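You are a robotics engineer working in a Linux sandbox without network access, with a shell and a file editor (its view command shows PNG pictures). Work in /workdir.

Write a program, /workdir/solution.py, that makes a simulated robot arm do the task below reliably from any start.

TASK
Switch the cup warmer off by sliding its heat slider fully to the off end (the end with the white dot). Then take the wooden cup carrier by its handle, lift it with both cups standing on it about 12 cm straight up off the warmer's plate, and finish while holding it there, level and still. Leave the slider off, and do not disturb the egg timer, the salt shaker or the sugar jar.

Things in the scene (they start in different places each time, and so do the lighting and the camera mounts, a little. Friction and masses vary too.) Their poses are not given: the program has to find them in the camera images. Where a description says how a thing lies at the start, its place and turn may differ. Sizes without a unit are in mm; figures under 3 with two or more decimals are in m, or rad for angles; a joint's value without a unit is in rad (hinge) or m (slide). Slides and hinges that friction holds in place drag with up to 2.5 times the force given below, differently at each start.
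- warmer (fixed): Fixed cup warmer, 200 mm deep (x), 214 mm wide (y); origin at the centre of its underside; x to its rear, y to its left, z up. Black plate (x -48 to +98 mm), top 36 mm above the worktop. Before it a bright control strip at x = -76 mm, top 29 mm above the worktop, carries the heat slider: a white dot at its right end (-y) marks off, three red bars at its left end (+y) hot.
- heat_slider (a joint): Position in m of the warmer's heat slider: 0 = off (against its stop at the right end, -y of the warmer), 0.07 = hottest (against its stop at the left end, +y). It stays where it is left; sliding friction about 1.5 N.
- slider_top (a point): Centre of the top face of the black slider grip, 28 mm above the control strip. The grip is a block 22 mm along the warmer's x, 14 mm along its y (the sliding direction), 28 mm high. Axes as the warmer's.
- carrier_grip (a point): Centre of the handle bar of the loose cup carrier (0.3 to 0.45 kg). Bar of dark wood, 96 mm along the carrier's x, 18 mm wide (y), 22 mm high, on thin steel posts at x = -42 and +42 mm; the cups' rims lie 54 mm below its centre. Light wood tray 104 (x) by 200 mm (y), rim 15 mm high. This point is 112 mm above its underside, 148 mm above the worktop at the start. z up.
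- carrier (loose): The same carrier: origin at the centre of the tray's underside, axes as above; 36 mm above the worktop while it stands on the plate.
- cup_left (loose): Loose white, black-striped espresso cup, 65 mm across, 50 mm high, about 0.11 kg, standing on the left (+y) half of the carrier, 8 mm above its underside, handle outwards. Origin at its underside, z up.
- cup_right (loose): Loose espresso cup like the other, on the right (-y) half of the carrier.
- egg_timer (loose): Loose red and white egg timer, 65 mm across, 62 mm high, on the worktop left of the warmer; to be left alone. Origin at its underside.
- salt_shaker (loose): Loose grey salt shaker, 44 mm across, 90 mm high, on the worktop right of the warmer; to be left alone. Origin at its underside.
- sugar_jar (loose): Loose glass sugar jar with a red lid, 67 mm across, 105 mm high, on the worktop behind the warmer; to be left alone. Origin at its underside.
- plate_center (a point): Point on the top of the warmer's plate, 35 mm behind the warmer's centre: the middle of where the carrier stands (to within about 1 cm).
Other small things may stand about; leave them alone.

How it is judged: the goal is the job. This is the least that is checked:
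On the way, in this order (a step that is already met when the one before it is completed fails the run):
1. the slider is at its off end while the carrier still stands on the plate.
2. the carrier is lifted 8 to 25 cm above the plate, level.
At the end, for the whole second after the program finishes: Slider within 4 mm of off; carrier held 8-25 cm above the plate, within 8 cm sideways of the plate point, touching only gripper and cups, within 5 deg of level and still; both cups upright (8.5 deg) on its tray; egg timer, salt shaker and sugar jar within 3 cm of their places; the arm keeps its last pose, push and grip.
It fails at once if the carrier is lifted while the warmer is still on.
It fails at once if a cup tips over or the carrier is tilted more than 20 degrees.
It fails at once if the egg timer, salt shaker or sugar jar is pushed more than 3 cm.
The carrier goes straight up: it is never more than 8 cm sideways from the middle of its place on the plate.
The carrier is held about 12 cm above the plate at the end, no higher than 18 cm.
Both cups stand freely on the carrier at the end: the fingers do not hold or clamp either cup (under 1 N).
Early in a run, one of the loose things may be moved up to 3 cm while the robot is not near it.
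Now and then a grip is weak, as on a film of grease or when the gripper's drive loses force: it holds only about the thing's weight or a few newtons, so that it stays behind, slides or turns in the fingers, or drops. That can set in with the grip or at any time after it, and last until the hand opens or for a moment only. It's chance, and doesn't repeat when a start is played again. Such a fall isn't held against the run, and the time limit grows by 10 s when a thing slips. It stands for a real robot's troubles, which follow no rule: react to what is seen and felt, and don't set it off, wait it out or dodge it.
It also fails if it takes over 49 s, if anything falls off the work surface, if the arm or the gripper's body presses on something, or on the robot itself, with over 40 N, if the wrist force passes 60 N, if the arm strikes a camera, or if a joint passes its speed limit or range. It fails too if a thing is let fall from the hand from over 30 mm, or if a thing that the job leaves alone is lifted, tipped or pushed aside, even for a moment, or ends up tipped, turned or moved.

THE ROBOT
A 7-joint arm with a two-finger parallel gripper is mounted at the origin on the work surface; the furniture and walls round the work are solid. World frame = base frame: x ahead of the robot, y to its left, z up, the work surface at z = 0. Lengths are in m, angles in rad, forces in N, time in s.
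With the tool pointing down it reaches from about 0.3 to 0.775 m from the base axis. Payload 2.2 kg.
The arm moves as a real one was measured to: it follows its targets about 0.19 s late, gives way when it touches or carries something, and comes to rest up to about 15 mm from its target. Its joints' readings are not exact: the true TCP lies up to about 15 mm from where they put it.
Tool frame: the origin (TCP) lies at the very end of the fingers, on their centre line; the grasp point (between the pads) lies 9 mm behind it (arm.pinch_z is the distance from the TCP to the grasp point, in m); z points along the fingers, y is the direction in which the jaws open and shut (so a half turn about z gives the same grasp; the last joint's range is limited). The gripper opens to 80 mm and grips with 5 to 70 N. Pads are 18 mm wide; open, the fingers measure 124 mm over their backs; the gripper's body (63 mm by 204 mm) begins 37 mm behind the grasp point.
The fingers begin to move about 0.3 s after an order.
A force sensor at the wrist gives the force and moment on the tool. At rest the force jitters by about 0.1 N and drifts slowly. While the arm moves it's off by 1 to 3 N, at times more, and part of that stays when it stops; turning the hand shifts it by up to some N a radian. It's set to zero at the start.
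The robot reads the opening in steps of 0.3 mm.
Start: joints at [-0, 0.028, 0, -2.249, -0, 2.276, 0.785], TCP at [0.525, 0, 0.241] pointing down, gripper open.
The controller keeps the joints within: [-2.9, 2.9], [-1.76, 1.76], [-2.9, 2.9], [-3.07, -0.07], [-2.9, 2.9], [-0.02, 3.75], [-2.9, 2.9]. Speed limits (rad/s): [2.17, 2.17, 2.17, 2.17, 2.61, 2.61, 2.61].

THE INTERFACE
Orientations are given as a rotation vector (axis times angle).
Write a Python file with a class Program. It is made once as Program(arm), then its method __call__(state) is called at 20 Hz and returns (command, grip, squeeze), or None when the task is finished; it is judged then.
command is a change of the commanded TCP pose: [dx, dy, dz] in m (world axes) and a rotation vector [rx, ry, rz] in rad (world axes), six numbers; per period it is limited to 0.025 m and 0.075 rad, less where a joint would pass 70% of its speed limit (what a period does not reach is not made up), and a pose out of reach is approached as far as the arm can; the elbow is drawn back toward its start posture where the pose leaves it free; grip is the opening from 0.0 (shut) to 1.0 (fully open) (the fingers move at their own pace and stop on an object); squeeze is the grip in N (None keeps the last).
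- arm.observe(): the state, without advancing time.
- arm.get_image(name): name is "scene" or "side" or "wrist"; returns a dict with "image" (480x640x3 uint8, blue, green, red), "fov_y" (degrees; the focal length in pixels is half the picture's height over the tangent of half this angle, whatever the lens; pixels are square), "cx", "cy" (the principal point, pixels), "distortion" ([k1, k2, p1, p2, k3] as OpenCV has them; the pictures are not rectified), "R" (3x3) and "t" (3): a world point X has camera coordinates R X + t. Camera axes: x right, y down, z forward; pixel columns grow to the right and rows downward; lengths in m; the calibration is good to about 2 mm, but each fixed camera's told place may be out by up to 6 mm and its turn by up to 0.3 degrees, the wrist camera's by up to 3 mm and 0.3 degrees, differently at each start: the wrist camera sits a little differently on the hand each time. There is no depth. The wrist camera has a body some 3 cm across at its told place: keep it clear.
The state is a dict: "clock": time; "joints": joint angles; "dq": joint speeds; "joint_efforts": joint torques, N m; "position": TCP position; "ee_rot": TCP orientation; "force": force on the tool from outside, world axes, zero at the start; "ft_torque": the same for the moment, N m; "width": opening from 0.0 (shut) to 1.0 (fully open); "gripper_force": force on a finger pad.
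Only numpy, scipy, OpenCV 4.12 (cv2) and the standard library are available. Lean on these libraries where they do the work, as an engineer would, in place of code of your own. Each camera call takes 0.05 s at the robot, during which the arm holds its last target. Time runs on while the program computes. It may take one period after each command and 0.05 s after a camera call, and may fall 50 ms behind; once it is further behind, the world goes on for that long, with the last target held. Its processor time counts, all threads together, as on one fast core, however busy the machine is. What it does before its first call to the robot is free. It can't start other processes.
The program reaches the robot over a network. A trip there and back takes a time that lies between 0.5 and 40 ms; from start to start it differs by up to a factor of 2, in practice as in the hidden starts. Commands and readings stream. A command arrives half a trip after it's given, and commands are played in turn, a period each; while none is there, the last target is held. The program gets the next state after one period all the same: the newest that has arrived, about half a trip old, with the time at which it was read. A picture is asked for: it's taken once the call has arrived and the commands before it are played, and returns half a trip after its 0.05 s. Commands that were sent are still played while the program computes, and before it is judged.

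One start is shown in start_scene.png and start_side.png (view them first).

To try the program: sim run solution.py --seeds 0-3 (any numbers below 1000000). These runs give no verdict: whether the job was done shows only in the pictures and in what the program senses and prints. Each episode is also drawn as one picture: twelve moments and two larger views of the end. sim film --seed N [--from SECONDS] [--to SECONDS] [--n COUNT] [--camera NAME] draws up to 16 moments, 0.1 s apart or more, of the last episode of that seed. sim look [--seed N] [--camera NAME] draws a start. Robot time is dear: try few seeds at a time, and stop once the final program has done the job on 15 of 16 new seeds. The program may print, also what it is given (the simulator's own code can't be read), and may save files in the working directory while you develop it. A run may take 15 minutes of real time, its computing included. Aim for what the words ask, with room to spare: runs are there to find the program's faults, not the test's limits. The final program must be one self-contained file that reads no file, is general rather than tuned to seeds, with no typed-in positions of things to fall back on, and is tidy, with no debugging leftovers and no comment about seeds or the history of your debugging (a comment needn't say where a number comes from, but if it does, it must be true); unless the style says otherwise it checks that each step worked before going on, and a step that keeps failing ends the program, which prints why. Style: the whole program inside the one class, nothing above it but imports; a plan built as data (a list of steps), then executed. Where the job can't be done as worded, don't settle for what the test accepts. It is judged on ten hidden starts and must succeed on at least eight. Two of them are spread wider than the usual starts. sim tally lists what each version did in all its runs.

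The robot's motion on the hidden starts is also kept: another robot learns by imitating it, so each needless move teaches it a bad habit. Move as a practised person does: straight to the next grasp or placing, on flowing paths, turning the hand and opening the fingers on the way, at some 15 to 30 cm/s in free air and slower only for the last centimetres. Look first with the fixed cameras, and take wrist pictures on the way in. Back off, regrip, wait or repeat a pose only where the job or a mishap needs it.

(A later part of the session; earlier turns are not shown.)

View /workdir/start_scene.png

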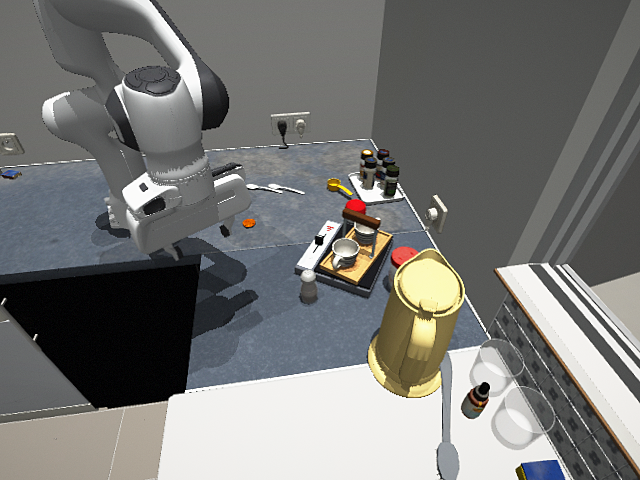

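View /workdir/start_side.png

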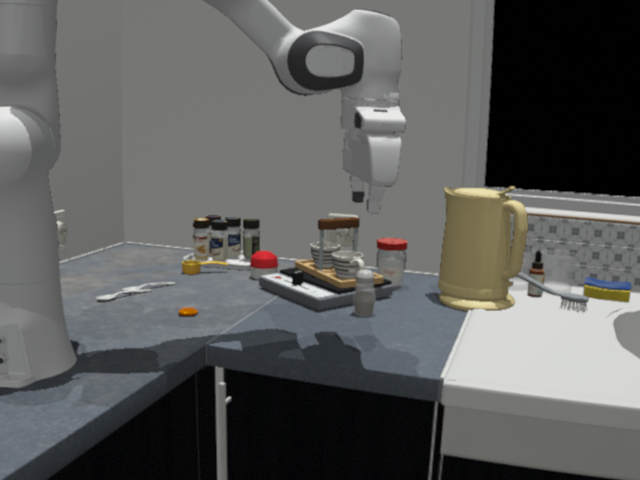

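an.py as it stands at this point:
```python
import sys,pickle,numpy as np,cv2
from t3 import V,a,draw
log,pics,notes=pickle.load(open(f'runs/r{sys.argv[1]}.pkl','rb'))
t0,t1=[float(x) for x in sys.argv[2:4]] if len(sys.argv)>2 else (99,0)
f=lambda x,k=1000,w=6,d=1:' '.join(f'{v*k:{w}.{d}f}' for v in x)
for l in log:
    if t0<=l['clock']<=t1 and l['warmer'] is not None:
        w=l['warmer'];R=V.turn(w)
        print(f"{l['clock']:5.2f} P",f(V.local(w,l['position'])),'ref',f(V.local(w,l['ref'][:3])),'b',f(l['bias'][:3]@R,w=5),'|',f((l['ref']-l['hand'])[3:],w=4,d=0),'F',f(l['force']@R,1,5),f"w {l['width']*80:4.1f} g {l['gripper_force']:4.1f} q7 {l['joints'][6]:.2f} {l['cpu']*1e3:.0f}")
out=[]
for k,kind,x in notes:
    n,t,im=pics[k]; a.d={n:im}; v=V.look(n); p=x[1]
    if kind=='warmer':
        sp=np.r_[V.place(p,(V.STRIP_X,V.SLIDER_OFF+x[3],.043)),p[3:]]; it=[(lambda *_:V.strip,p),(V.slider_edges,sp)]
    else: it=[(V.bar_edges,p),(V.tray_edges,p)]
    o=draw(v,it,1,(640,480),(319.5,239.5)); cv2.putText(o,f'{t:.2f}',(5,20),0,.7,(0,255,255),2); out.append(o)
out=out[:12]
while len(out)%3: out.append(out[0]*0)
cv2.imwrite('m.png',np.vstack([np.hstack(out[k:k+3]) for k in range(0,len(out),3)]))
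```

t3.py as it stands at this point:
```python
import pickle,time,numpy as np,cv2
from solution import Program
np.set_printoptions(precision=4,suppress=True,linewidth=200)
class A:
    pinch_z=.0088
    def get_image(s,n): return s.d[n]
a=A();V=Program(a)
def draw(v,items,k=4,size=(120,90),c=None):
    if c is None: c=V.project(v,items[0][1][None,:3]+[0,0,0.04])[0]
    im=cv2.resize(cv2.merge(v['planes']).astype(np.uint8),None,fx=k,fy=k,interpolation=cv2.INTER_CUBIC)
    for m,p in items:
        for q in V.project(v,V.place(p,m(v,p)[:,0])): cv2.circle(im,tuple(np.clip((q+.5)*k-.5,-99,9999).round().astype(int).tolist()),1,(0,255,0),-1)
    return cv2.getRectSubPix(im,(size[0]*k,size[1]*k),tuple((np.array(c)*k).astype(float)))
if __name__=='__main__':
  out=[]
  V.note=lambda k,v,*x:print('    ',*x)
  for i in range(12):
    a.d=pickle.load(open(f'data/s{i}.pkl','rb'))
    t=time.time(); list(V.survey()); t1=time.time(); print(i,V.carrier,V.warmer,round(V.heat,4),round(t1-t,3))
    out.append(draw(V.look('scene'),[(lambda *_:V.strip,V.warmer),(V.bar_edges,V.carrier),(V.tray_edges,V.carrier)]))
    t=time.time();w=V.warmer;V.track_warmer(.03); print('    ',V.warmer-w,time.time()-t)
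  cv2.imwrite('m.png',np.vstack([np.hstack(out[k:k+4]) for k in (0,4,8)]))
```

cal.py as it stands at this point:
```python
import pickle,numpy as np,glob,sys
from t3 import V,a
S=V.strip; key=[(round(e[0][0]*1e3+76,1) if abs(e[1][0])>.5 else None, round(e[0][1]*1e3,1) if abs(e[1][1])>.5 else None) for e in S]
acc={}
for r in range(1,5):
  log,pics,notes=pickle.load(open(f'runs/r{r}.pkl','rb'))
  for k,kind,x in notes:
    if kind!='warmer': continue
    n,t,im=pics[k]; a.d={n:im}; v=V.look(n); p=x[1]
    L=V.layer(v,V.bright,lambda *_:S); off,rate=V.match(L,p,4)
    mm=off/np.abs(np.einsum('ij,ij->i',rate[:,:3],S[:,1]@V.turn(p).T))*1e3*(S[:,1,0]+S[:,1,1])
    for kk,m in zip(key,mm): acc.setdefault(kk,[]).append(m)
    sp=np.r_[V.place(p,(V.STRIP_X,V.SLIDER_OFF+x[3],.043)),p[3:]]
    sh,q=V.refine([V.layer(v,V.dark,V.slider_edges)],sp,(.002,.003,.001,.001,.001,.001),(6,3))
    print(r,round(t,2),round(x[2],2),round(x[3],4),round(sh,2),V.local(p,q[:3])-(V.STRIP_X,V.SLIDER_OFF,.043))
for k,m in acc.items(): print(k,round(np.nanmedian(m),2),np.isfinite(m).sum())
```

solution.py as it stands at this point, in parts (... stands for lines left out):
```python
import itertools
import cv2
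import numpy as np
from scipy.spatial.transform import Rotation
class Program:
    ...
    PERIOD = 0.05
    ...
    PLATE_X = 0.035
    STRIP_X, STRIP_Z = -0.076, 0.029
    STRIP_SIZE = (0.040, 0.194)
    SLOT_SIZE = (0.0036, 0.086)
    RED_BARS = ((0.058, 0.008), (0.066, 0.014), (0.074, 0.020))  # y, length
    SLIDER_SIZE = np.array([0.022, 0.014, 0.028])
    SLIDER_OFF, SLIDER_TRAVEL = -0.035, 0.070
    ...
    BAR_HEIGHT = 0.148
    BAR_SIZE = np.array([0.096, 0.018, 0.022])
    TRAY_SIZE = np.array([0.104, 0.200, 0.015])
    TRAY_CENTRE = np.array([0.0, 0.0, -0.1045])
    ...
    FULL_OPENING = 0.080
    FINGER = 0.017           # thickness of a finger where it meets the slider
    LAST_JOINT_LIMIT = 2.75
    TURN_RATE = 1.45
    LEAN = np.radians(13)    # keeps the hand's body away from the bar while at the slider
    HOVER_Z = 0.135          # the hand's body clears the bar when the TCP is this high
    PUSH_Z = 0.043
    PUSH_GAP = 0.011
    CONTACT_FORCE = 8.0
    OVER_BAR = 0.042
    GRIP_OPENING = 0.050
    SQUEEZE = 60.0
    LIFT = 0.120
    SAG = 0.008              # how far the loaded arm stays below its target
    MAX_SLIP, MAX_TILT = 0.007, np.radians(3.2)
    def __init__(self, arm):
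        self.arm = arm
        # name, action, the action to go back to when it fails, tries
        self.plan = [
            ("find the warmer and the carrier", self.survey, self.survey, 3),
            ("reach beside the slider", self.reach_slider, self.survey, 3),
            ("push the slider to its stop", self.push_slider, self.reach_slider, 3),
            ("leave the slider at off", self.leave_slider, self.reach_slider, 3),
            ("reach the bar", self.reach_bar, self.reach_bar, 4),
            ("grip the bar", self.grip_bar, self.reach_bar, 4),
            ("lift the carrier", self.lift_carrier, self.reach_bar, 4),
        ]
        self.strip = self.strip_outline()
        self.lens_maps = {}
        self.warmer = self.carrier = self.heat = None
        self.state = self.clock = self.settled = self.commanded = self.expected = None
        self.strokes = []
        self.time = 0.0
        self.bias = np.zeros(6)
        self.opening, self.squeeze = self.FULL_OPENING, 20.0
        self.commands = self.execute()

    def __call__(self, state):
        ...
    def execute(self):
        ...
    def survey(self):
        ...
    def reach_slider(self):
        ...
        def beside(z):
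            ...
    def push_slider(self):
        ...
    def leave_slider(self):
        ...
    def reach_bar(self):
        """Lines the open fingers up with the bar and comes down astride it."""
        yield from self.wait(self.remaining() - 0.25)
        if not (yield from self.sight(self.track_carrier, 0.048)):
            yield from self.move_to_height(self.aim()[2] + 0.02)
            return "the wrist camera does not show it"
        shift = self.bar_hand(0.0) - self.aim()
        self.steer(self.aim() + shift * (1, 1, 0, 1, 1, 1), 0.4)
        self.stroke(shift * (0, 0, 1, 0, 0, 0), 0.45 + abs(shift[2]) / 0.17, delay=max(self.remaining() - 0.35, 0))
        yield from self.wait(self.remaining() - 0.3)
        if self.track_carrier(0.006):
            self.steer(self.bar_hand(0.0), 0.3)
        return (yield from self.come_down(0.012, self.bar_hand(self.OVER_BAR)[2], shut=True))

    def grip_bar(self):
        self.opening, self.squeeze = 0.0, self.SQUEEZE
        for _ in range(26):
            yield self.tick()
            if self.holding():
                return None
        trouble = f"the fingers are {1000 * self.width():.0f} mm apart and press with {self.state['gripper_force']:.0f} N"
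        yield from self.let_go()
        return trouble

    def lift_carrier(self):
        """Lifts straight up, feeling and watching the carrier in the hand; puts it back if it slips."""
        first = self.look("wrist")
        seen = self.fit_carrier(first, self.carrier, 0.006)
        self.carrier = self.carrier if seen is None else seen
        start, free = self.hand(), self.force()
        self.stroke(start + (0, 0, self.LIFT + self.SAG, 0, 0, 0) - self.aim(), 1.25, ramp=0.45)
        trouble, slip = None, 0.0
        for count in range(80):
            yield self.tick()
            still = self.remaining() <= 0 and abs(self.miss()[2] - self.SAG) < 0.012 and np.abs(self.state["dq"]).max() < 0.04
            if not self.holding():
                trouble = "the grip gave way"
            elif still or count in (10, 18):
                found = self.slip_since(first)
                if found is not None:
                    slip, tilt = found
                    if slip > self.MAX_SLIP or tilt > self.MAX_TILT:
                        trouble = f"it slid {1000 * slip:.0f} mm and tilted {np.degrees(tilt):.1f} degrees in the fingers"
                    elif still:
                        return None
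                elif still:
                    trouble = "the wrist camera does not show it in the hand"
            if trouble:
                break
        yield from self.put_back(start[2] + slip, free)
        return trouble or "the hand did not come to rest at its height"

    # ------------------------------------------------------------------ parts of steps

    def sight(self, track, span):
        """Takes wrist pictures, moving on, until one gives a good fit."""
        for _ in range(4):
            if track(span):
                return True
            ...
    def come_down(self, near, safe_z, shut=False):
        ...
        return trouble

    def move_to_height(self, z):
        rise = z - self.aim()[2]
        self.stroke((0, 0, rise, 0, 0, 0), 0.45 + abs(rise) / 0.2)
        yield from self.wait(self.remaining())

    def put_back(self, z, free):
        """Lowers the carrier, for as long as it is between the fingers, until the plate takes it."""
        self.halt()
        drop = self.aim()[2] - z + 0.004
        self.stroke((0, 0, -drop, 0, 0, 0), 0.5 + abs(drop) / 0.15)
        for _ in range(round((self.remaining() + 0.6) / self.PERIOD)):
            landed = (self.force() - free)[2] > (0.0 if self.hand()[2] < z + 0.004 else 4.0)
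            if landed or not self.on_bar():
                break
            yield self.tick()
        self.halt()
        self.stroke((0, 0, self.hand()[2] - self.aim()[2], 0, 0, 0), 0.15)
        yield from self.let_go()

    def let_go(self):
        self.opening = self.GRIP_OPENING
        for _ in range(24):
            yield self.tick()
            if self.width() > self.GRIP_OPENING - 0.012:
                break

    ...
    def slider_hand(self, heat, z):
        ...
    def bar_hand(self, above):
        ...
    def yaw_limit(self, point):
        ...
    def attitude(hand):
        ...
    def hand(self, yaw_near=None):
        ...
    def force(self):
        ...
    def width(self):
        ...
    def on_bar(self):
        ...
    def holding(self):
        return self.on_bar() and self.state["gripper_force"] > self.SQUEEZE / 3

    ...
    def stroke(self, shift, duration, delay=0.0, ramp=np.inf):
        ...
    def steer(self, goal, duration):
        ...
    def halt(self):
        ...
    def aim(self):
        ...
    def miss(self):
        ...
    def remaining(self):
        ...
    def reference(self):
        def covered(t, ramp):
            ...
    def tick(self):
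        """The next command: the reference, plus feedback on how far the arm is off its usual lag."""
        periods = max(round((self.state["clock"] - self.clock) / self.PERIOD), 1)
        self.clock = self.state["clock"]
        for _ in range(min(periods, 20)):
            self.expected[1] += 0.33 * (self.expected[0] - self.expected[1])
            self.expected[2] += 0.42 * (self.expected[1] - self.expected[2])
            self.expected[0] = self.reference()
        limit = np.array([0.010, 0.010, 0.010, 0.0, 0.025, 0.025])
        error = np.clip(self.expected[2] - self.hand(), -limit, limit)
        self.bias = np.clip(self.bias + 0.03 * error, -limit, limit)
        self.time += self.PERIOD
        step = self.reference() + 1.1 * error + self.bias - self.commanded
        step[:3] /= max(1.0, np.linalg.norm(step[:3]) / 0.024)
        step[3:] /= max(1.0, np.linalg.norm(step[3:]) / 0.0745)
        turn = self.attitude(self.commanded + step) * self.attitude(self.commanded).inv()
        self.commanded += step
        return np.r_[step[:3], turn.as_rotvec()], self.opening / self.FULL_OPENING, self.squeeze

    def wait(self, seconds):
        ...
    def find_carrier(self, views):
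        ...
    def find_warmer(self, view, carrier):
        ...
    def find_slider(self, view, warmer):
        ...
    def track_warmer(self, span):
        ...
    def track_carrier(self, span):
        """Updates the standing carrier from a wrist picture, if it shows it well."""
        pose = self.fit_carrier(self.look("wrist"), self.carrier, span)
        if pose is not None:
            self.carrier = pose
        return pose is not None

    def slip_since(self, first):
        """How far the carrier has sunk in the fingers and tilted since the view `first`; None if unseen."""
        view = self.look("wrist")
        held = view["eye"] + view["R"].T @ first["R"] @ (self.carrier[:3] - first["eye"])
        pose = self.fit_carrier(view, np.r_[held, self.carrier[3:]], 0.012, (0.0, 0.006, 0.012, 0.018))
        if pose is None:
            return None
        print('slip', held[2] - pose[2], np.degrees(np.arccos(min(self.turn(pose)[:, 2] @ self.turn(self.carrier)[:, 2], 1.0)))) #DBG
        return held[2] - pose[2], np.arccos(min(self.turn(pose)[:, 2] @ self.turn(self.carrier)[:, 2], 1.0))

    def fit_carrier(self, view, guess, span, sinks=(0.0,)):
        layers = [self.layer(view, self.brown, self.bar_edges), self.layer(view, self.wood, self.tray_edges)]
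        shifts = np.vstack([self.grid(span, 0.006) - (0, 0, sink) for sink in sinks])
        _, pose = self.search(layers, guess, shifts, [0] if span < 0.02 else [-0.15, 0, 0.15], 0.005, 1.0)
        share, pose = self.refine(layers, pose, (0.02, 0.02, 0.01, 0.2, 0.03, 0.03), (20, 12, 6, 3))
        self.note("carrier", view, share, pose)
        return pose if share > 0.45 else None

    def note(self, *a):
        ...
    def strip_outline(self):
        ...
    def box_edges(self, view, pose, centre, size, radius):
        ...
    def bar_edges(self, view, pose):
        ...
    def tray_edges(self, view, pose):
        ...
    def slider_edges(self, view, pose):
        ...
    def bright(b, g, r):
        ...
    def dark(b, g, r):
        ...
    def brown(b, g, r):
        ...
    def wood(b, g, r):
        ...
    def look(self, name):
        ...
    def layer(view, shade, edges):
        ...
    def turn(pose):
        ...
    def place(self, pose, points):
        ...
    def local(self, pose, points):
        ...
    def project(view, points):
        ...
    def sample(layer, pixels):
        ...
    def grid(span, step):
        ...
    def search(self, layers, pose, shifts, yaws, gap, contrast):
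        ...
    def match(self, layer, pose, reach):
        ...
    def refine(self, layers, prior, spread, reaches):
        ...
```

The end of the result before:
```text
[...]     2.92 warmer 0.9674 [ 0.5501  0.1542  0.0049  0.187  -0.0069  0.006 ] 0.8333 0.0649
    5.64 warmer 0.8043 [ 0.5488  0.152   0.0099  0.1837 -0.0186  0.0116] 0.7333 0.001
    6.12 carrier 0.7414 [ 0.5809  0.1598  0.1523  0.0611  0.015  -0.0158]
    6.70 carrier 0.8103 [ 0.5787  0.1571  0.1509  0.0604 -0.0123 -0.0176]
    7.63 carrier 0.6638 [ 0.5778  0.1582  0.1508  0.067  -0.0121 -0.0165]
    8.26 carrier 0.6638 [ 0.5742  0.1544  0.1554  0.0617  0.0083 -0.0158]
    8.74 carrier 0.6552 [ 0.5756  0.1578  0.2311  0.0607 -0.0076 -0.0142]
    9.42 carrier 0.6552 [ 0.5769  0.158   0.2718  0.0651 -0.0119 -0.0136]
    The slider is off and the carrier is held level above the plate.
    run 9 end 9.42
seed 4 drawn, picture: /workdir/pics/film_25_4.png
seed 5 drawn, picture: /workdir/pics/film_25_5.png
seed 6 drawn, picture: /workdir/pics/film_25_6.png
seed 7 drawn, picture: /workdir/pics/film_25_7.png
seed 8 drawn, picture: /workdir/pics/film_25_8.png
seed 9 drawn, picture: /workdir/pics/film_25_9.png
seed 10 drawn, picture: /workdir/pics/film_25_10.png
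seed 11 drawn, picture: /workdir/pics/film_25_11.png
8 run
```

```bash
cd /workdir; python3 an.py 10 8.6 13| awk 'NR%2==0'; echo; python3 an.py 6 3.2 5; echo; python3 an.py 12 6.3 10.6; sim film --seed 10 --from 6.8 --to 11.6 --n 12 --camera side
```

View /workdir/pics/film_25_10.png

```text
 8.77 P   40.3   -6.2  233.0 ref   42.9   -4.8  262.3 b  -1.3   0.7   2.0 |    9    8   -9 F   1.7   1.6  -5.1 w 17.6 g 59.8 q7 -2.48 1
 8.87 P   40.9   -6.1  243.3 ref   43.0   -4.7  266.5 b  -1.2   0.8   2.1 |    9    7   -4 F   2.0   1.6  -5.4 w 17.6 g 59.8 q7 -2.48 0
 8.97 P   42.6   -5.9  249.8 ref   43.0   -4.7  267.2 b  -1.1   0.8   2.4 |    8    4    5 F   2.5   1.0  -5.2 w 17.6 g 59.8 q7 -2.49 3
 9.07 P   43.2   -5.6  253.8 ref   43.0   -4.7  267.2 b  -1.2   0.9   2.8 |    8    4    5 F   2.0   1.2  -5.5 w 17.6 g 59.8 q7 -2.49 1
 9.17 P   42.7   -5.5  256.6 ref   43.0   -4.7  267.2 b  -1.2   0.9   3.2 |    8    6   -2 F   1.6   1.3  -5.6 w 17.6 g 59.8 q7 -2.49 0
 9.27 P   42.6   -5.9  259.0 ref   43.0   -4.7  267.2 b  -1.1   1.0   3.6 |    8    7   -3 F   1.5   1.7  -5.7 w 17.6 g 59.8 q7 -2.49 2
 9.37 P   42.9   -6.3  260.6 ref   43.0   -4.7  267.2 b  -1.1   1.1   4.0 |    8    6   -1 F   1.6   1.1  -5.7 w 17.6 g 59.8 q7 -2.49 4
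 9.47 P   43.0   -6.2  261.3 ref   43.0   -4.7  267.2 b  -1.1   1.2   4.3 |    8    5    1 F   1.6   1.5  -5.9 w 17.6 g 59.8 q7 -2.49 3
 9.57 P   43.1   -5.7  261.3 ref   43.0   -4.7  267.2 b  -1.1   1.2   4.6 |    7    5    1 F   1.8   1.7  -5.7 w 17.6 g 59.8 q7 -2.49 0
 9.67 P   43.2   -5.3  261.3 ref   43.0   -4.7  267.2 b  -1.1   1.3   5.0 |    7    5    0 F   1.7   1.4  -5.9 w 17.6 g 59.8 q7 -2.49 3
 9.77 P   43.2   -5.3  261.3 ref   43.0   -4.7  267.2 b  -1.1   1.3   5.3 |    7    5    0 F   1.9   1.4  -5.8 w 17.6 g 59.8 q7 -2.49 0
 9.87 P   43.1   -5.8  261.3 ref   43.0   -4.7  267.2 b  -1.1   1.4   5.7 |    7    5    0 F   1.6   1.6  -5.7 w 17.6 g 59.8 q7 -2.49 3
 9.97 P   43.0   -6.2  261.3 ref   43.0   -4.7  267.2 b  -1.1   1.4   5.8 |    8    5    0 F   1.7   1.3  -5.8 w 17.6 g 59.8 q7 -2.49 77

 3.22 P  -76.4   41.0   90.1 ref  -73.9   44.5   49.1 b   0.7   0.2  -1.4 |   15   -0   -5 F   2.1   0.9   0.8 w  0.5 g  0.0 q7 -1.66 2
 3.27 P  -76.5   42.2   81.0 ref  -74.0   44.5   45.7 b   0.8   0.3  -1.4 |    9   -1   -6 F   2.1   0.6   0.1 w  0.5 g  0.0 q7 -1.66 2
 3.32 P  -76.9   43.3   72.0 ref  -74.0   44.5   43.8 b   0.9   0.3  -1.4 |    6   -1   -7 F   2.0   0.4   0.6 w  0.5 g  0.0 q7 -1.65 1
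 3.37 P  -77.3   44.0   63.5 ref  -74.0   44.5   43.1 b   1.0   0.3  -1.3 |    3   -1   -7 F   2.0   1.2  -0.1 w  0.5 g  0.0 q7 -1.65 0
 3.42 P  -77.6   44.2   56.0 ref  -74.0   44.5   43.0 b   1.1   0.3  -1.1 |    2   -1   -7 F   1.5   0.6  -0.9 w  0.5 g  0.0 q7 -1.64 0
 3.47 P  -77.7   44.0   50.1 ref  -74.0   44.4   43.0 b   1.2   0.4  -1.0 |    0    0   -7 F   1.3   0.6  -1.4 w  0.5 g  0.0 q7 -1.64 2
 3.52 P  -77.3   43.5   46.1 ref  -74.0   43.8   43.0 b   1.3   0.4  -0.8 |   -1    2   -7 F   0.8   0.9  -0.8 w  0.5 g  0.0 q7 -1.64 0
 3.57 P  -76.5   43.0   44.0 ref  -74.0   42.2   43.0 b   1.4   0.4  -0.6 |   -1    3   -7 F   1.5   0.6  -0.7 w  0.5 g  0.0 q7 -1.64 1
 3.62 P  -75.2   42.5   43.8 ref  -74.0   39.5   43.0 b   1.4   0.5  -0.5 |   -0    4   -5 F   1.5   0.9  -0.8 w  0.5 g  0.0 q7 -1.64 3
 3.67 P  -73.8   42.2   44.7 ref  -74.0   35.6   43.0 b   1.4   0.6  -0.4 |    0    4   -2 F   1.2   0.8  -0.1 w  0.5 g  0.0 q7 -1.64 3
 3.72 P  -72.4   42.1   45.5 ref  -74.0   30.7   43.0 b   1.4   0.6  -0.4 |    1    4    0 F   1.6   0.9   0.5 w  0.5 g  0.0 q7 -1.64 2
 3.77 P  -71.6   41.7   45.9 ref  -74.0   25.3   43.0 b   1.3   0.6  -0.5 |    2    3    2 F   1.5   1.2   0.4 w  0.5 g  0.0 q7 -1.64 2
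 3.82 P  -71.1   40.7   45.9 ref  -74.0   19.8   43.0 b   1.2   0.6  -0.5 |    3    3    3 F   1.2   1.3   0.5 w  0.5 g  0.0 q7 -1.64 2
 3.87 P  -70.9   38.9   45.7 ref  -74.0   14.3   43.0 b   1.1   0.5  -0.6 |    5    4    4 F   1.3   1.3   0.4 w  0.5 g  0.0 q7 -1.64 3
 3.92 P  -71.1   35.9   44.9 ref  -74.0    8.8   43.0 b   1.0   0.4  -0.6 |    5    6    4 F   1.1   1.7   0.0 w  0.5 g  0.0 q7 -1.64 4
 3.97 P  -71.3   32.4   44.0 ref  -74.0    3.3   43.0 b   0.9   0.4  -0.6 |    5    6    5 F  -0.0   3.1   4.8 w  0.5 g  2.1 q7 -1.65 0
 4.02 P  -71.2   29.5   43.7 ref  -74.0   -1.8   43.0 b   0.8   0.2  -0.7 |    4    3    7 F   0.0   3.9   4.7 w  0.5 g  2.1 q7 -1.66 1
 4.07 P  -71.1   25.9   43.4 ref  -74.0   -6.0   43.0 b   0.8   0.1  -0.7 |    3   -1    7 F  -1.0   4.6   4.4 w  0.5 g  2.1 q7 -1.67 3
 4.12 P  -71.0   21.2   43.1 ref  -74.0   -9.5   43.0 b   0.7  -0.1  -0.7 |    2   -2    7 F  -0.8   4.4   4.3 w  0.5 g  2.1 q7 -1.69 2
 4.17 P  -71.1   15.2   42.8 ref  -74.0  -12.3   43.0 b   0.6  -0.3  -0.7 |    2   -1    6 F  -1.6   3.2   4.9 w  0.5 g  2.1 q7 -1.70 4
 4.22 P  -71.1    8.6   42.6 ref  -74.0  -14.6   43.0 b   0.5  -0.3  -0.6 |    2    1    4 F  -0.5   3.6   4.6 w  0.5 g  2.1 q7 -1.72 4
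 4.27 P  -71.3    2.0   42.6 ref  -74.0  -16.4   43.0 b   0.4  -0.4  -0.6 |    3    4    3 F  -1.2   3.4   3.2 w  0.5 g  2.0 q7 -1.73 2
 4.32 P  -71.5   -3.9   42.6 ref  -74.0  -18.1   43.0 b   0.3  -0.3  -0.6 |    4    5    1 F  -0.4   2.7   2.3 w  0.5 g  1.8 q7 -1.75 2
 4.37 P  -71.6   -8.3   42.6 ref  -74.0  -19.7   43.0 b   0.3  -0.2  -0.6 |    4    5    1 F  -0.3   2.9   2.6 w  0.5 g  1.8 q7 -1.76 1
 4.42 P  -71.6   -9.9   42.8 ref  -74.0  -18.9   43.2 b   1.0   0.4  -1.1 |    4    1    3 F  -0.9   8.8   1.6 w  0.5 g  4.4 q7 -1.76 1
 4.47 P  -72.1   -9.3   42.7 ref  -74.0  -14.6   44.5 b   1.0   0.3  -1.1 |    2   -2    4 F   2.4   3.5   1.6 w  0.5 g  1.6 q7 -1.77 1
 4.52 P  -71.8   -9.5   42.8 ref  -74.0   -8.1   47.7 b   0.9   0.2  -1.1 |    2   -4    5 F   0.6   5.2   1.5 w  0.5 g  2.2 q7 -1.77 0
 4.57 P  -71.8   -9.5   42.8 ref  -74.0   -3.8   53.4 b   0.8   0.0  -1.1 |    2   -5    4 F   0.8   5.2   1.8 w  0.5 g  2.4 q7 -1.78 1
 4.62 P  -71.8   -9.3   42.8 ref  -73.9   -3.0   61.6 b   0.8  -0.1  -1.1 |    2   -5    4 F   0.6   3.7   1.5 w  0.5 g  1.6 q7 -1.78 1
 4.67 P  -71.7   -9.1   42.9 ref  -73.9   -3.0   71.7 b   0.7  -0.2  -1.0 |    2   -5    4 F   0.7   2.3   0.6 w  0.5 g  0.9 q7 -1.78 0
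 4.72 P  -71.5   -8.8   43.4 ref  -73.9   -3.0   82.9 b   0.6  -0.3  -0.8 |    3   -6    4 F   1.0   0.7  -0.7 w  0.5 g  0.0 q7 -1.79 2
 4.77 P  -70.8   -8.4   44.9 ref  -73.8   -3.1   94.3 b   0.5  -0.3  -0.6 |    4   -7    6 F   1.1   0.1  -0.6 w  0.5 g  0.0 q7 -1.79 3
 4.82 P  -69.6   -8.0   48.1 ref  -73.8   -3.1  105.6 b   0.4  -0.2  -0.3 |    4   -7    8 F   1.2   0.4  -0.8 w  0.5 g  0.0 q7 -1.80 0
 4.87 P  -68.3   -7.8   53.6 ref  -73.6   -3.1  117.0 b   0.2  -0.2  -0.0 |    5   -6    9 F   1.8   1.0  -1.0 w  0.5 g  0.0 q7 -1.80 0
 4.92 P  -66.9   -7.1   61.8 ref  -72.9   -3.1  128.4 b   0.0  -0.1   0.3 |    6   -3   10 F   1.6   0.7  -1.5 w  0.5 g  0.0 q7 -1.81 3
 4.97 P  -65.4   -5.6   72.7 ref  -70.9   -3.1  139.8 b  -0.2  -0.1   0.6 |    4   -1   13 F   0.7   0.7  -1.6 w  0.5 g  0.0 q7 -1.83 2

 6.30 P   30.9   -7.7  167.1 ref   34.9   -8.9  137.9 b   0.5   1.2  -1.3 |   11   -1   10 F   0.6  -0.2   0.8 w 50.0 g  0.0 q7 -2.30 2
 6.35 P   30.5   -7.6  162.5 ref   34.9   -9.2  136.8 b   0.6   1.2  -1.6 |   10    1    4 F   1.1   0.1   0.9 w 50.0 g  0.0 q7 -2.30 3
 6.40 P   29.7   -7.9  155.7 ref   34.9   -9.2  136.6 b   0.7   1.2  -1.8 |   10    3   -3 F   0.4   0.1   0.6 w 50.0 g  0.0 q7 -2.30 1
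 6.45 P   29.3   -8.6  147.9 ref   34.9   -9.2  136.6 b   0.9   1.2  -1.8 |   10    3   -8 F   0.5  -0.2   0.5 w 50.0 g  0.0 q7 -2.30 4
 6.50 P   29.4   -9.4  140.1 ref   34.9   -9.2  136.6 b   1.1   1.3  -1.7 |   10    4  -10 F   0.4  -0.2  -0.6 w 50.0 g  0.0 q7 -2.31 1
 6.55 P   29.9  -10.3  133.6 ref   34.9   -9.2  136.6 b   1.2   1.3  -1.4 |   10    3  -10 F   0.2  -0.2  -1.5 w 50.0 g  0.0 q7 -2.31 0
 6.60 P   30.5  -11.0  129.4 ref   34.9   -9.2  136.6 b   1.3   1.4  -1.1 |   11    2   -9 F   0.5  -0.5  -1.4 w 50.0 g  0.0 q7 -2.31 1
 6.65 P   31.1  -11.5  128.0 ref   34.9   -9.2  136.6 b   1.4   1.4  -0.8 |   11    2   -7 F   0.4  -0.5  -2.1 w 50.0 g  0.0 q7 -2.31 1
 6.70 P   32.2  -11.4  129.2 ref   34.9   -9.2  136.6 b   1.5   1.5  -0.6 |   11    2   -4 F   0.4  -0.9  -0.8 w 48.8 g  0.0 q7 -2.31 0
 6.75 P   34.3  -10.9  132.0 ref   34.9   -9.2  136.6 b   1.5   1.6  -0.4 |   10    0    1 F   0.7   0.0  -0.5 w 45.3 g  0.0 q7 -2.31 3
 6.80 P   36.3  -10.0  135.3 ref   34.9   -9.2  136.6 b   1.5   1.6  -0.3 |    9   -1    8 F   1.1  -0.4   0.0 w 40.7 g  0.0 q7 -2.31 1
 6.85 P   37.6   -9.0  138.3 ref   34.9   -9.2  136.6 b   1.4   1.6  -0.3 |    7   -2   13 F   0.8  -0.1   0.8 w 36.0 g  0.0 q7 -2.31 2
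 6.90 P   38.2   -8.2  140.3 ref   34.9   -9.2  136.6 b   1.3   1.6  -0.4 |    6   -3   16 F   0.6   0.0   0.8 w 31.2 g  0.0 q7 -2.31 3
 6.95 P   38.3   -7.7  141.0 ref   34.9   -9.2  136.6 b   1.2   1.5  -0.6 |    6   -4   17 F   0.6   0.2   0.8 w 26.1 g  0.0 q7 -2.31 1
 7.00 P   37.8   -7.7  140.5 ref   34.9   -9.2  136.6 b   1.1   1.5  -0.7 |    7   -3   15 F   2.1   3.1   2.4 w 21.1 g  1.4 q7 -2.31 2
 7.05 P   37.2   -7.2  140.0 ref   34.9   -9.2  136.7 b   1.1   1.4  -0.8 |    6   -4   14 F   1.6   0.8   2.6 w 17.6 g 60.0 q7 -2.31 74
 7.17 P   37.2   -7.3  140.0 ref   34.9   -9.2  137.3 b   1.0   1.4  -0.9 |    5   -3   14 F  -0.0   1.6   6.4 w 17.6 g 59.9 q7 -2.31 2
 7.22 P   37.2   -7.3  140.0 ref   35.0   -9.2  138.8 b   0.9   1.3  -1.0 |    5   -2   14 F   0.1   1.7   6.2 w 17.6 g 59.8 q7 -2.31 2
 7.27 P   37.2   -7.3  139.9 ref   35.0   -9.2  141.5 b   0.9   1.2  -1.1 |    5   -2   14 F   1.2   1.8   2.6 w 17.9 g 29.4 q7 -2.31 3
 7.32 P   36.9   -7.4  139.6 ref   35.1   -9.1  145.6 b   0.8   1.2  -1.1 |    4   -2   12 F   1.2   1.9   2.2 w 17.9 g 24.1 q7 -2.31 3
 7.37 P   36.6   -7.4  139.3 ref   35.2   -9.1  151.1 b   0.8   1.1  -1.2 |    4   -2   11 F   1.0   2.1   1.9 w 17.9 g 23.5 q7 -2.31 2
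 7.42 P   36.5   -7.4  139.3 ref   35.3   -9.0  157.8 b   0.7   1.1  -1.2 |    3   -2   10 F   1.4   1.9   1.7 w 17.9 g 23.5 q7 -2.32 2
 7.47 P   36.4   -7.5  139.3 ref   35.4   -8.9  165.4 b   0.7   1.0  -1.1 |    3   -2    9 F   1.8   1.9   0.7 w 17.9 g 23.5 q7 -2.32 2
 7.52 P   36.1   -7.9  139.4 ref   35.6   -8.9  173.6 b   0.6   1.0  -1.0 |    3   -1    6 F   1.3   1.1  -1.1 w 17.9 g 23.5 q7 -2.32 4
 7.57 P   35.4   -8.6  140.0 ref   35.7   -8.8  181.8 b   0.6   1.0  -0.7 |    2    1    2 F   0.7   0.9  -2.8 w 17.9 g 23.5 q7 -2.32 2
 7.62 P   34.8   -9.6  142.1 ref   35.9   -8.7  190.0 b   0.6   1.0  -0.4 |    2    3   -2 F   0.4   0.5  -3.5 w 17.9 g 23.5 q7 -2.32 2
 7.67 P   34.5  -10.3  146.3 ref   35.9   -8.7  189.9 b   0.7   1.0  -0.1 |    3    5   -5 F   0.6   0.4  -3.6 w 17.9 g 23.5 q7 -2.32 66
 7.78 P   36.2  -10.9  164.6 ref   35.9   -8.7  185.0 b   0.6   1.1   0.1 |    7    5   -3 F   0.9  -0.7  -0.8 w 12.8 g  0.0 q7 -2.32 2
 7.83 P   37.7  -11.0  175.7 ref   35.9   -8.6  169.6 b   0.6   1.2   0.1 |    8    3    2 F   0.8  -0.2   1.0 w  4.8 g  0.0 q7 -2.32 0
 7.88 P   38.9  -10.8  185.8 ref   35.9   -8.6  164.6 b   0.5   1.2  -0.1 |    9   -0    8 F   0.7  -0.7   1.8 w  1.8 g  0.0 q7 -2.32 0
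 7.92 P   39.5  -10.1  193.2 ref   35.9   -8.6  164.6 b   0.4   1.3  -0.4 |    9   -3   15 F   0.4  -1.3   2.7 w  0.5 g  0.0 q7 -2.32 1
 7.97 P   39.2   -9.3  195.8 ref   35.9   -8.6  164.6 b   0.3   1.3  -0.7 |    9   -5   18 F   1.1  -0.5   3.9 w  0.5 g  0.0 q7 -2.32 3
 8.03 P   36.7   -8.7  192.4 ref   35.9   -8.6  164.6 b   0.2   1.3  -1.0 |    8   -2   11 F   0.9  -0.7   2.1 w  0.5 g  0.0 q7 -2.32 0
 8.07 P   33.0   -8.4  184.8 ref   35.9   -8.6  164.6 b   0.3   1.3  -1.3 |    7    2   -1 F   0.6   0.0   0.9 w  0.5 g  0.0 q7 -2.32 3
 8.12 P   29.8   -8.3  175.7 ref   35.9   -8.6  164.6 b   0.5   1.3  -1.4 |    6    6  -12 F   0.1   1.1   0.2 w  1.5 g  0.0 q7 -2.32 2
 8.18 P   28.1   -8.6  167.2 ref   35.9   -8.6  164.6 b   0.7   1.3  -1.4 |    6    8  -20 F  -0.4   0.4  -1.0 w  5.3 g  0.0 q7 -2.32 2
 8.22 P   28.5   -9.0  160.5 ref   35.9   -8.6  164.6 b   1.0   1.3  -1.2 |    7    8  -21 F -13.6   6.4  40.0 w  9.6 g 26.6 q7 -2.32 3
 8.28 P   30.7   -7.9  161.2 ref   35.9   -8.6  164.6 b   1.1   1.2  -1.0 |    7    4  -14 F   0.3   0.7   0.1 w 14.3 g  0.0 q7 -2.32 0
 8.32 P   32.7   -7.9  162.0 ref   35.9   -8.6  164.6 b   1.2   1.2  -0.9 |    7    2   -6 F   0.2  -0.1   0.4 w 19.4 g  0.0 q7 -2.32 0
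 8.38 P   34.4   -8.4  163.2 ref   35.9   -8.6  164.6 b   1.2   1.2  -0.8 |    8    0   -0 F   0.8   0.1  -0.2 w 24.4 g  0.0 q7 -2.32 2
 8.43 P   35.8   -9.2  164.5 ref   35.9   -8.6  164.6 b   1.2   1.2  -0.8 |    9   -0    3 F   0.6  -0.1   0.5 w 29.2 g  0.0 q7 -2.32 3
 8.47 P   36.8   -9.9  165.4 ref   35.9   -8.6  164.6 b   1.2   1.3  -0.8 |    9   -0    5 F   0.9  -0.2   0.6 w 34.2 g  0.0 q7 -2.32 3
 8.53 P   37.1  -10.5  165.6 ref   35.9   -8.6  164.6 b   1.2   1.3  -0.8 |   10   -0    6 F   0.3  -0.6   0.1 w 39.2 g  0.0 q7 -2.33 83
 8.64 P   36.9  -10.4  165.5 ref   35.8   -9.0  164.5 b   1.1   1.4  -0.8 |    9    0    6 F   0.4  -0.2   0.6 w 48.5 g  0.0 q7 -2.33 1
 8.69 P   36.7   -9.9  165.3 ref   35.6   -9.8  163.9 b   1.1   1.4  -0.8 |    7    0    7 F   0.5  -0.1   0.2 w 49.5 g  0.0 q7 -2.33 1
 8.74 P   36.4   -9.3  165.0 ref   35.3  -10.9  162.3 b   1.1   1.5  -0.8 |    6   -0    7 F   0.3  -0.2  -0.2 w 49.8 g  0.0 q7 -2.33 0
 8.79 P   36.1   -8.7  164.8 ref   35.0  -12.0  159.5 b   1.1   1.5  -0.9 |    4   -1    8 F   0.4  -0.1  -0.4 w 50.0 g  0.0 q7 -2.33 0
 8.84 P   35.8   -8.4  164.6 ref   34.8  -12.7  155.7 b   1.1   1.4  -0.9 |    4   -1    8 F   0.0  -0.0  -0.2 w 50.0 g  0.0 q7 -2.33 0
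 8.89 P   35.6   -8.6  164.3 ref   34.7  -13.1  151.3 b   1.1   1.4  -0.9 |    4   -1    8 F   0.1   0.3  -0.1 w 50.0 g  0.0 q7 -2.33 3
 8.94 P   35.2   -9.5  163.7 ref   34.7  -13.1  146.9 b   1.1   1.4  -0.9 |    5   -0    7 F   0.2   0.1   0.3 w 50.0 g  0.0 q7 -2.33 82
 9.06 P   33.8  -13.1  160.1 ref   34.7  -13.1  142.9 b   1.1   1.4  -1.0 |    7    3    1 F   0.8  -0.6   0.0 w 50.0 g  0.0 q7 -2.33 3
 9.11 P   33.0  -14.5  157.7 ref   34.7  -13.1  139.8 b   1.2   1.5  -1.1 |    8    5   -2 F   0.7  -0.7   0.1 w 50.0 g  0.0 q7 -2.33 2
 9.16 P   32.3  -15.4  155.0 ref   34.7  -13.1  137.9 b   1.3   1.6  -1.2 |    8    6   -6 F   0.7  -0.5   0.5 w 50.0 g  0.0 q7 -2.33 3
 9.21 P   32.0  -15.6  152.0 ref   34.7  -13.1  137.0 b   1.4   1.7  -1.3 |    8    6   -9 F   0.3  -0.7   0.0 w 50.0 g  0.0 q7 -2.33 0
 9.26 P   32.3  -15.2  148.7 ref   34.7  -13.1  136.8 b   1.4   1.8  -1.3 |    8    5   -8 F   0.3  -0.8   0.1 w 50.0 g  0.0 q7 -2.33 2
 9.31 P   32.9  -14.5  145.0 ref   34.7  -13.1  136.8 b   1.5   1.8  -1.3 |    8    4   -6 F   0.4  -0.5  -0.6 w 50.0 g  0.0 q7 -2.33 3
 9.36 P   33.5  -13.6  141.5 ref   34.7  -13.1  136.8 b   1.5   1.8  -1.3 |    7    3   -4 F   0.5  -0.5  -0.4 w 50.0 g  0.0 q7 -2.33 3
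 9.41 P   33.8  -12.8  138.6 ref   34.7  -13.1  136.8 b   1.6   1.8  -1.2 |    6    2   -4 F   0.3  -0.3  -0.4 w 50.0 g  0.0 q7 -2.33 2
 9.46 P   33.7  -12.3  136.4 ref   34.7  -13.1  136.8 b   1.6   1.8  -1.1 |    5    2   -5 F   0.5  -0.1  -0.9 w 50.0 g  0.0 q7 -2.33 2
 9.51 P   33.4  -12.2  135.4 ref   34.7  -13.1  136.8 b   1.6   1.8  -1.0 |    5    2   -6 F   0.6  -0.2  -1.0 w 50.0 g  0.0 q7 -2.33 2
 9.56 P   33.4  -12.5  135.3 ref   34.7  -13.1  136.8 b   1.7   1.8  -0.9 |    5    3   -6 F   1.0   0.2  -0.2 w 48.8 g  0.0 q7 -2.33 2
 9.61 P   33.5  -13.0  135.5 ref   34.7  -13.1  136.8 b   1.7   1.8  -0.9 |    6    3   -6 F   0.6   0.1  -0.4 w 45.3 g  0.0 q7 -2.33 1
 9.66 P   33.6  -13.7  135.6 ref   34.7  -13.1  136.8 b   1.8   1.8  -0.8 |    7    3   -5 F   0.6  -0.1  -0.2 w 40.7 g  0.0 q7 -2.33 1
 9.71 P   33.7  -14.3  135.7 ref   34.7  -13.1  136.8 b   1.8   1.8  -0.8 |    8    4   -5 F   0.5  -0.2  -0.1 w 36.0 g  0.0 q7 -2.33 3
 9.76 P   33.7  -14.6  135.8 ref   34.7  -13.1  136.8 b   1.8   1.9  -0.7 |    8    4   -5 F   0.3  -0.4  -0.1 w 31.2 g  0.0 q7 -2.33 0
 9.81 P   33.7  -14.6  135.8 ref   34.7  -13.1  136.8 b   1.8   1.9  -0.7 |    8    3   -5 F   0.6   1.4  -0.1 w 26.1 g  0.7 q7 -2.33 3
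 9.86 P   33.6  -13.6  135.8 ref   34.7  -13.1  136.8 b   1.9   1.9  -0.6 |    8    2   -5 F   0.2   1.5   0.8 w 21.1 g  0.8 q7 -2.33 3
 9.91 P   33.5  -12.4  135.8 ref   34.7  -13.1  136.9 b   1.9   1.9  -0.6 |    7    2   -5 F   0.6  -1.7   0.6 w 17.6 g 60.0 q7 -2.33 83
10.03 P   33.5  -12.4  135.8 ref   34.7  -13.1  137.5 b   2.0   1.9  -0.6 |    7    2   -5 F   0.1   0.4   1.0 w 17.6 g 59.9 q7 -2.33 0
10.07 P   33.5  -12.4  135.8 ref   34.7  -13.1  138.9 b   2.0   1.9  -0.5 |    7    2   -5 F   0.2   0.5   0.9 w 17.6 g 59.9 q7 -2.33 0
10.12 P   33.5  -12.4  135.8 ref   34.7  -13.1  141.5 b   2.0   1.9  -0.5 |    7    2   -5 F   0.2   1.2   1.0 w 17.6 g 59.9 q7 -2.33 0
10.18 P   33.5  -12.4  135.8 ref   34.7  -13.1  145.5 b   2.1   1.8  -0.5 |    6    2   -5 F   0.4   1.1   0.4 w 17.6 g 59.9 q7 -2.33 3
10.22 P   33.5  -12.4  135.9 ref   34.6  -13.1  150.8 b   2.1   1.8  -0.4 |    6    2   -5 F   0.7   1.0  -0.4 w 17.6 g 59.9 q7 -2.33 3
10.28 P   33.6  -12.4  135.9 ref   34.5  -13.1  157.3 b   2.1   1.8  -0.3 |    6    2   -4 F   0.7   1.1  -1.5 w 17.6 g 59.9 q7 -2.33 0
10.32 P   33.6  -12.6  136.1 ref   34.5  -13.1  164.7 b   2.2   1.8  -0.1 |    6    2   -4 F   0.2   0.6  -3.5 w 17.6 g 59.9 q7 -2.33 3
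10.38 P   33.8  -12.9  136.5 ref   34.4  -13.1  172.6 b   2.2   1.8   0.1 |    5    2   -3 F   0.5   0.0  -6.1 w 17.6 g 59.8 q7 -2.33 2
10.43 P   34.1  -13.4  137.3 ref   34.3  -13.1  180.5 b   2.2   1.8   0.4 |    6    2   -1 F   0.4  -0.3  -7.1 w 17.6 g 59.9 q7 -2.33 0
10.47 P   34.6  -13.9  139.2 ref   34.2  -13.1  188.4 b   2.2   1.8   0.7 |    6    1    2 F   0.5  -0.5  -7.7 w 17.6 g 59.9 q7 -2.33 0
10.53 P   35.0  -14.4  143.1 ref   34.2  -13.1  196.4 b   2.2   1.8   1.0 |    6    1    4 F   0.7  -0.9  -8.1 w 17.6 g 59.9 q7 -2.33 80
picture: /workdir/pics/part_0_10.png
```

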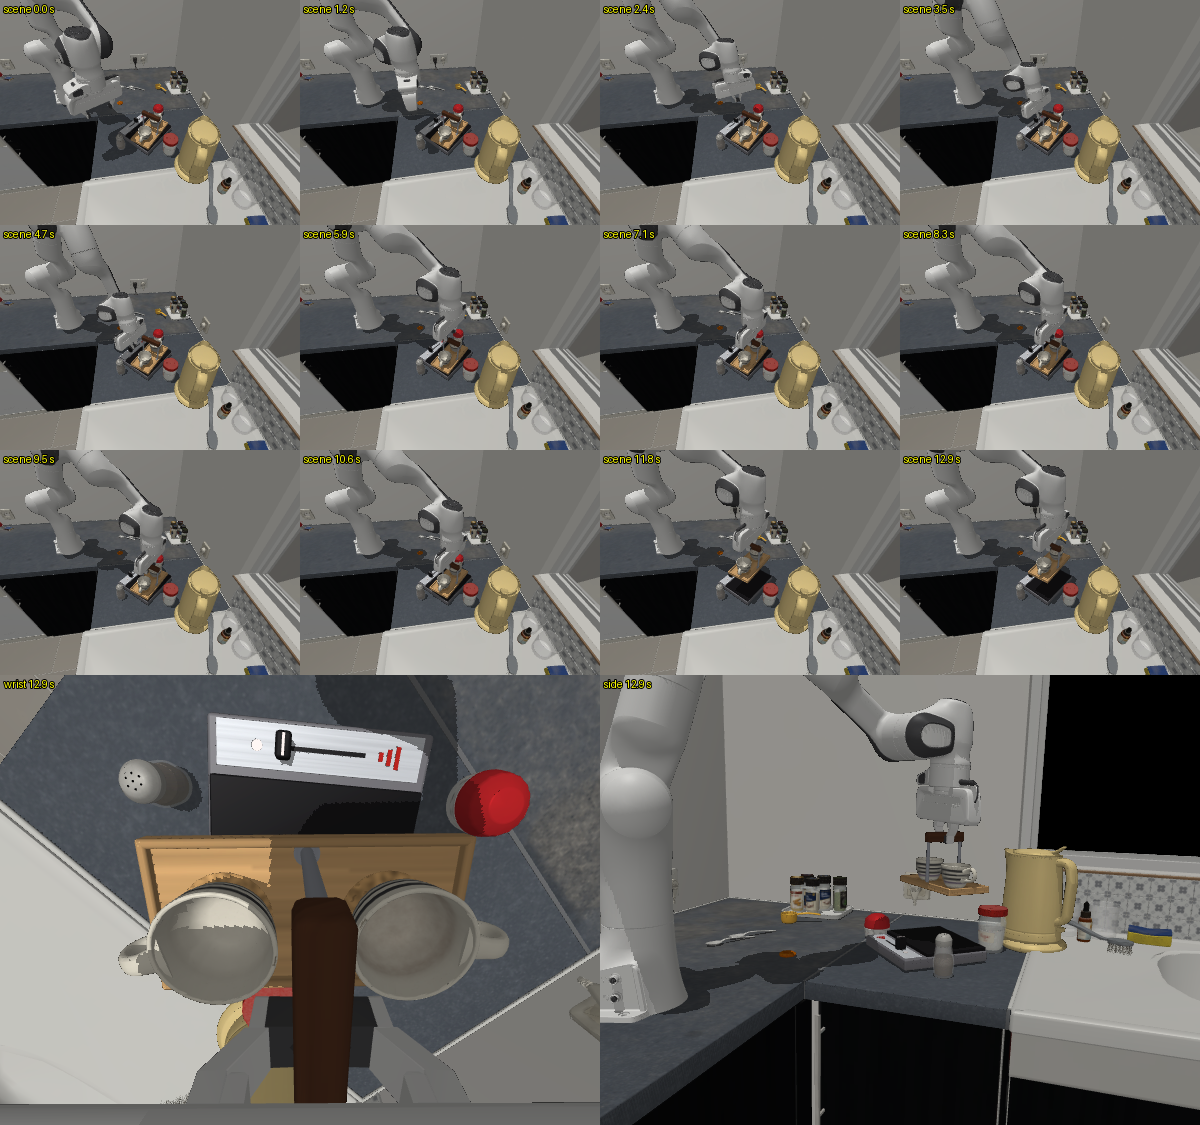

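```bash
cd /workdir; python3 - <<'E'
s=open('solution.py').read()
def between(a,b,new):
    global s
    i=s.index(a); j=s.index(b,i); s=s[:i]+new+s[j:]
def rep(a,b):
    global s
    assert s.count(a)==1,a; s=s.replace(a,b)
between("    def grip_bar","    # ------------------------------------------------------------------ parts of steps",'''    def grip_bar(self):
        self.opening, self.squeeze = 0.0, self.SQUEEZE
        self.unloaded = self.force()
        shut_for = 0
        for _ in range(30):
            yield self.tick()
            if self.holding():
                return None
            shut_for += self.width() < self.BAR_SIZE[1] + 0.004
            if shut_for > 3:
                break
        trouble = f"the fingers are {1000 * self.width():.0f} mm apart and press with {self.state['gripper_force']:.0f} N"
        yield from self.let_go()
        return trouble

    def lift_carrier(self):
        """Lifts straight up, feeling and watching the carrier in the hand; puts it back if it slips."""
        first, start = self.look("wrist"), self.hand()
        seen = self.fit_carrier(first, self.carrier, 0.006)
        if seen is not None:
            self.carrier = seen
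        self.stroke(start + (0, 0, self.LIFT + self.SAG, 0, 0, 0) - self.aim(), 1.25, ramp=0.45)
        trail, trouble = [], None
        for count in range(80):
            yield self.tick()
            trail.append(self.hand()[:3])
            still = (self.remaining() <= 0 and np.ptp(trail[-4:], axis=0).max() < 0.0015
                     and abs(trail[-1][2] - start[2] - self.LIFT) < 0.015)
            if not self.holding():
                trouble = "the grip gave way"
            elif still or count in (10, 18):
                trouble = self.slip_since(first, must_see=still)
            if trouble:
                break
            if still:
                return None
        yield from self.put_back(start[2])
        return trouble or "the hand did not come to rest at its height"

''')
between("    def put_back","    def let_go",'''    def put_back(self, grip_z):
        """Lowers the carrier until the plate takes it, and opens; if it has left the fingers, keeps above it."""
        self.halt()
        height = max(self.aim()[2] - grip_z, 0.0)
        slow = min(height, 0.020)  # it may hang this much lower than it was gripped
        self.stroke((0, 0, slow - height, 0, 0, 0), 0.3 + (height - slow) / 0.15)
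        self.stroke((0, 0, -slow - 0.008, 0, 0, 0), 0.15 + (slow + 0.008) / 0.04,
                    delay=(height - slow) / 0.15 + 0.05, ramp=0.15)
        for _ in range(round((self.remaining() + 0.5) / self.PERIOD)):
            down = max(self.hand()[2], self.reference()[2]) < grip_z + 0.002
            if down or (self.force() - self.unloaded)[2] > 4.0 and self.hand()[2] > self.reference()[2] or not self.on_bar():
                break
            yield self.tick()
        self.halt()
        if not self.on_bar():
            self.stroke((0, 0, max(self.bar_hand(self.OVER_BAR)[2] - self.aim()[2], 0.0), 0, 0, 0), 0.2)
        yield from self.let_go()

''')
rep('''            if down or (self.force() - self.unloaded)[2] > 4.0 and self.hand()[2] > self.reference()[2] or not self.on_bar():
''','''            landed = self.hand()[2] > self.reference()[2] and (self.force() - self.unloaded)[2] > 4.0
            if down or landed or not self.on_bar():
''')
between("    def slip_since","    def fit_carrier",'''    def slip_since(self, first, must_see):
        """Says how the carrier has sunk or tilted in the fingers since the view `first`, if it has."""
        view = self.look("wrist")
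        held = view["eye"] + view["R"].T @ first["R"] @ (self.carrier[:3] - first["eye"])
        pose = self.fit_carrier(view, np.r_[held, self.carrier[3:]], 0.012, (0.0, 0.006, 0.012, 0.018))
        if pose is None:
            return "the wrist camera does not show it in the hand" if must_see else None
        slip = held[2] - pose[2]
        tilt = np.arccos(min(self.turn(pose)[:, 2] @ self.turn(self.carrier)[:, 2], 1.0))
        if slip > self.MAX_SLIP or tilt > self.MAX_TILT:
            return f"it slid {1000 * slip:.0f} mm and tilted {np.degrees(tilt):.1f} degrees in the fingers"
        return None

''')
rep("> self.SQUEEZE / 3","> 0.7 * self.SQUEEZE")
rep("1.1 * error","0.7 * error")
rep("0.45 + abs(shift[2]) / 0.17","0.5 + abs(shift[2]) / 0.15")
rep("self.warmer = self.carrier = self.heat = None","self.warmer = self.carrier = self.heat = self.unloaded = None")
open('solution.py','w').write(s)
E
cat > stress.py <<'E'
import pickle,numpy as np,glob,sys,cv2
from t3 import V,a
rng=np.random.default_rng(int(sys.argv[1]))
def mess(im,on):
    if not on: return im
    x=im['image'].astype(np.float32)*rng.uniform(.65,1.25)*rng.uniform(.93,1.07,3); h=rng.uniform(0,.2); x=x*(1-h)+h*170+rng.normal(0,2.5,x.shape)
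    return {**im,'image':np.clip(x,0,255).astype(np.uint8)}
res={k:[] for k in ('survey','warmer','carrier')}
for r in range(5,len(glob.glob('runs/*'))):
  log,pics,notes=pickle.load(open(f'runs/r{r}.pkl','rb'))
  a.d={n:im for n,t,im in pics[:2]}; list(V.survey()); c0,w0=V.carrier,V.warmer
  for it in range(4):
    a.d={n:mess(im,1) for n,t,im in pics[:2]}; vs=[V.look('scene'),V.look('side')]; c=V.find_carrier(vs); w=None if c is None else V.find_warmer(vs[0],c+np.r_[rng.uniform(-.02,.02,2),0,0,0,0])
    res['survey'].append((r,-1 if c is None else -2 if w is None else max(np.linalg.norm((c-c0)[:3]),np.linalg.norm((w-w0)[:3]))))
  kw=[n for n in notes if n[1]=='warmer'][0]; kc=[n for n in notes if n[1]=='carrier'][0]
  for it in range(10):
    a.d={'wrist':mess(pics[kw[0]][2],it%2)}; V.warmer=kw[2][1]+np.r_[rng.uniform(-.028,.028,2),rng.uniform(-.014,.014),rng.uniform(-.03,.03),0,0]; V.warmer[4:]=0
    ok=V.track_warmer(.033); res['warmer'].append((r,np.linalg.norm((V.warmer-kw[2][1])[:3])+abs(V.heat-kw[2][3]) if ok else -1))
    a.d={'wrist':mess(pics[kc[0]][2],it%2)}; V.carrier=kc[2][1]+np.r_[rng.uniform(-.04,.04,2),rng.uniform(-.008,.008),rng.uniform(-.15,.15),0,0]; V.carrier[4:]=0
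    ok=V.track_carrier(.048); res['carrier'].append((r,np.linalg.norm((V.carrier-kc[2][1])[:3]) if ok else -1))
for k,v in res.items():
    e=np.array(v); print(k,len(e),'fail',e[e[:,1]<0].tolist(),'bad',e[e[:,1]>(.012 if k=='survey' else .005)].round(3).tolist(),'median',np.median(e[:,1]))
E
OMP_NUM_THREADS=1 python3 stress.py 0
```

```text
survey 32 fail [[6.0, -1.0], [9.0, -1.0], [11.0, -1.0]] bad [] median 0.000426642093868243
warmer 80 fail [] bad [[7.0, 0.006], [12.0, 0.006], [12.0, 0.006]] median 6.247340035487445e-05
carrier 80 fail [] bad [] median 5.865366958919337e-05
```

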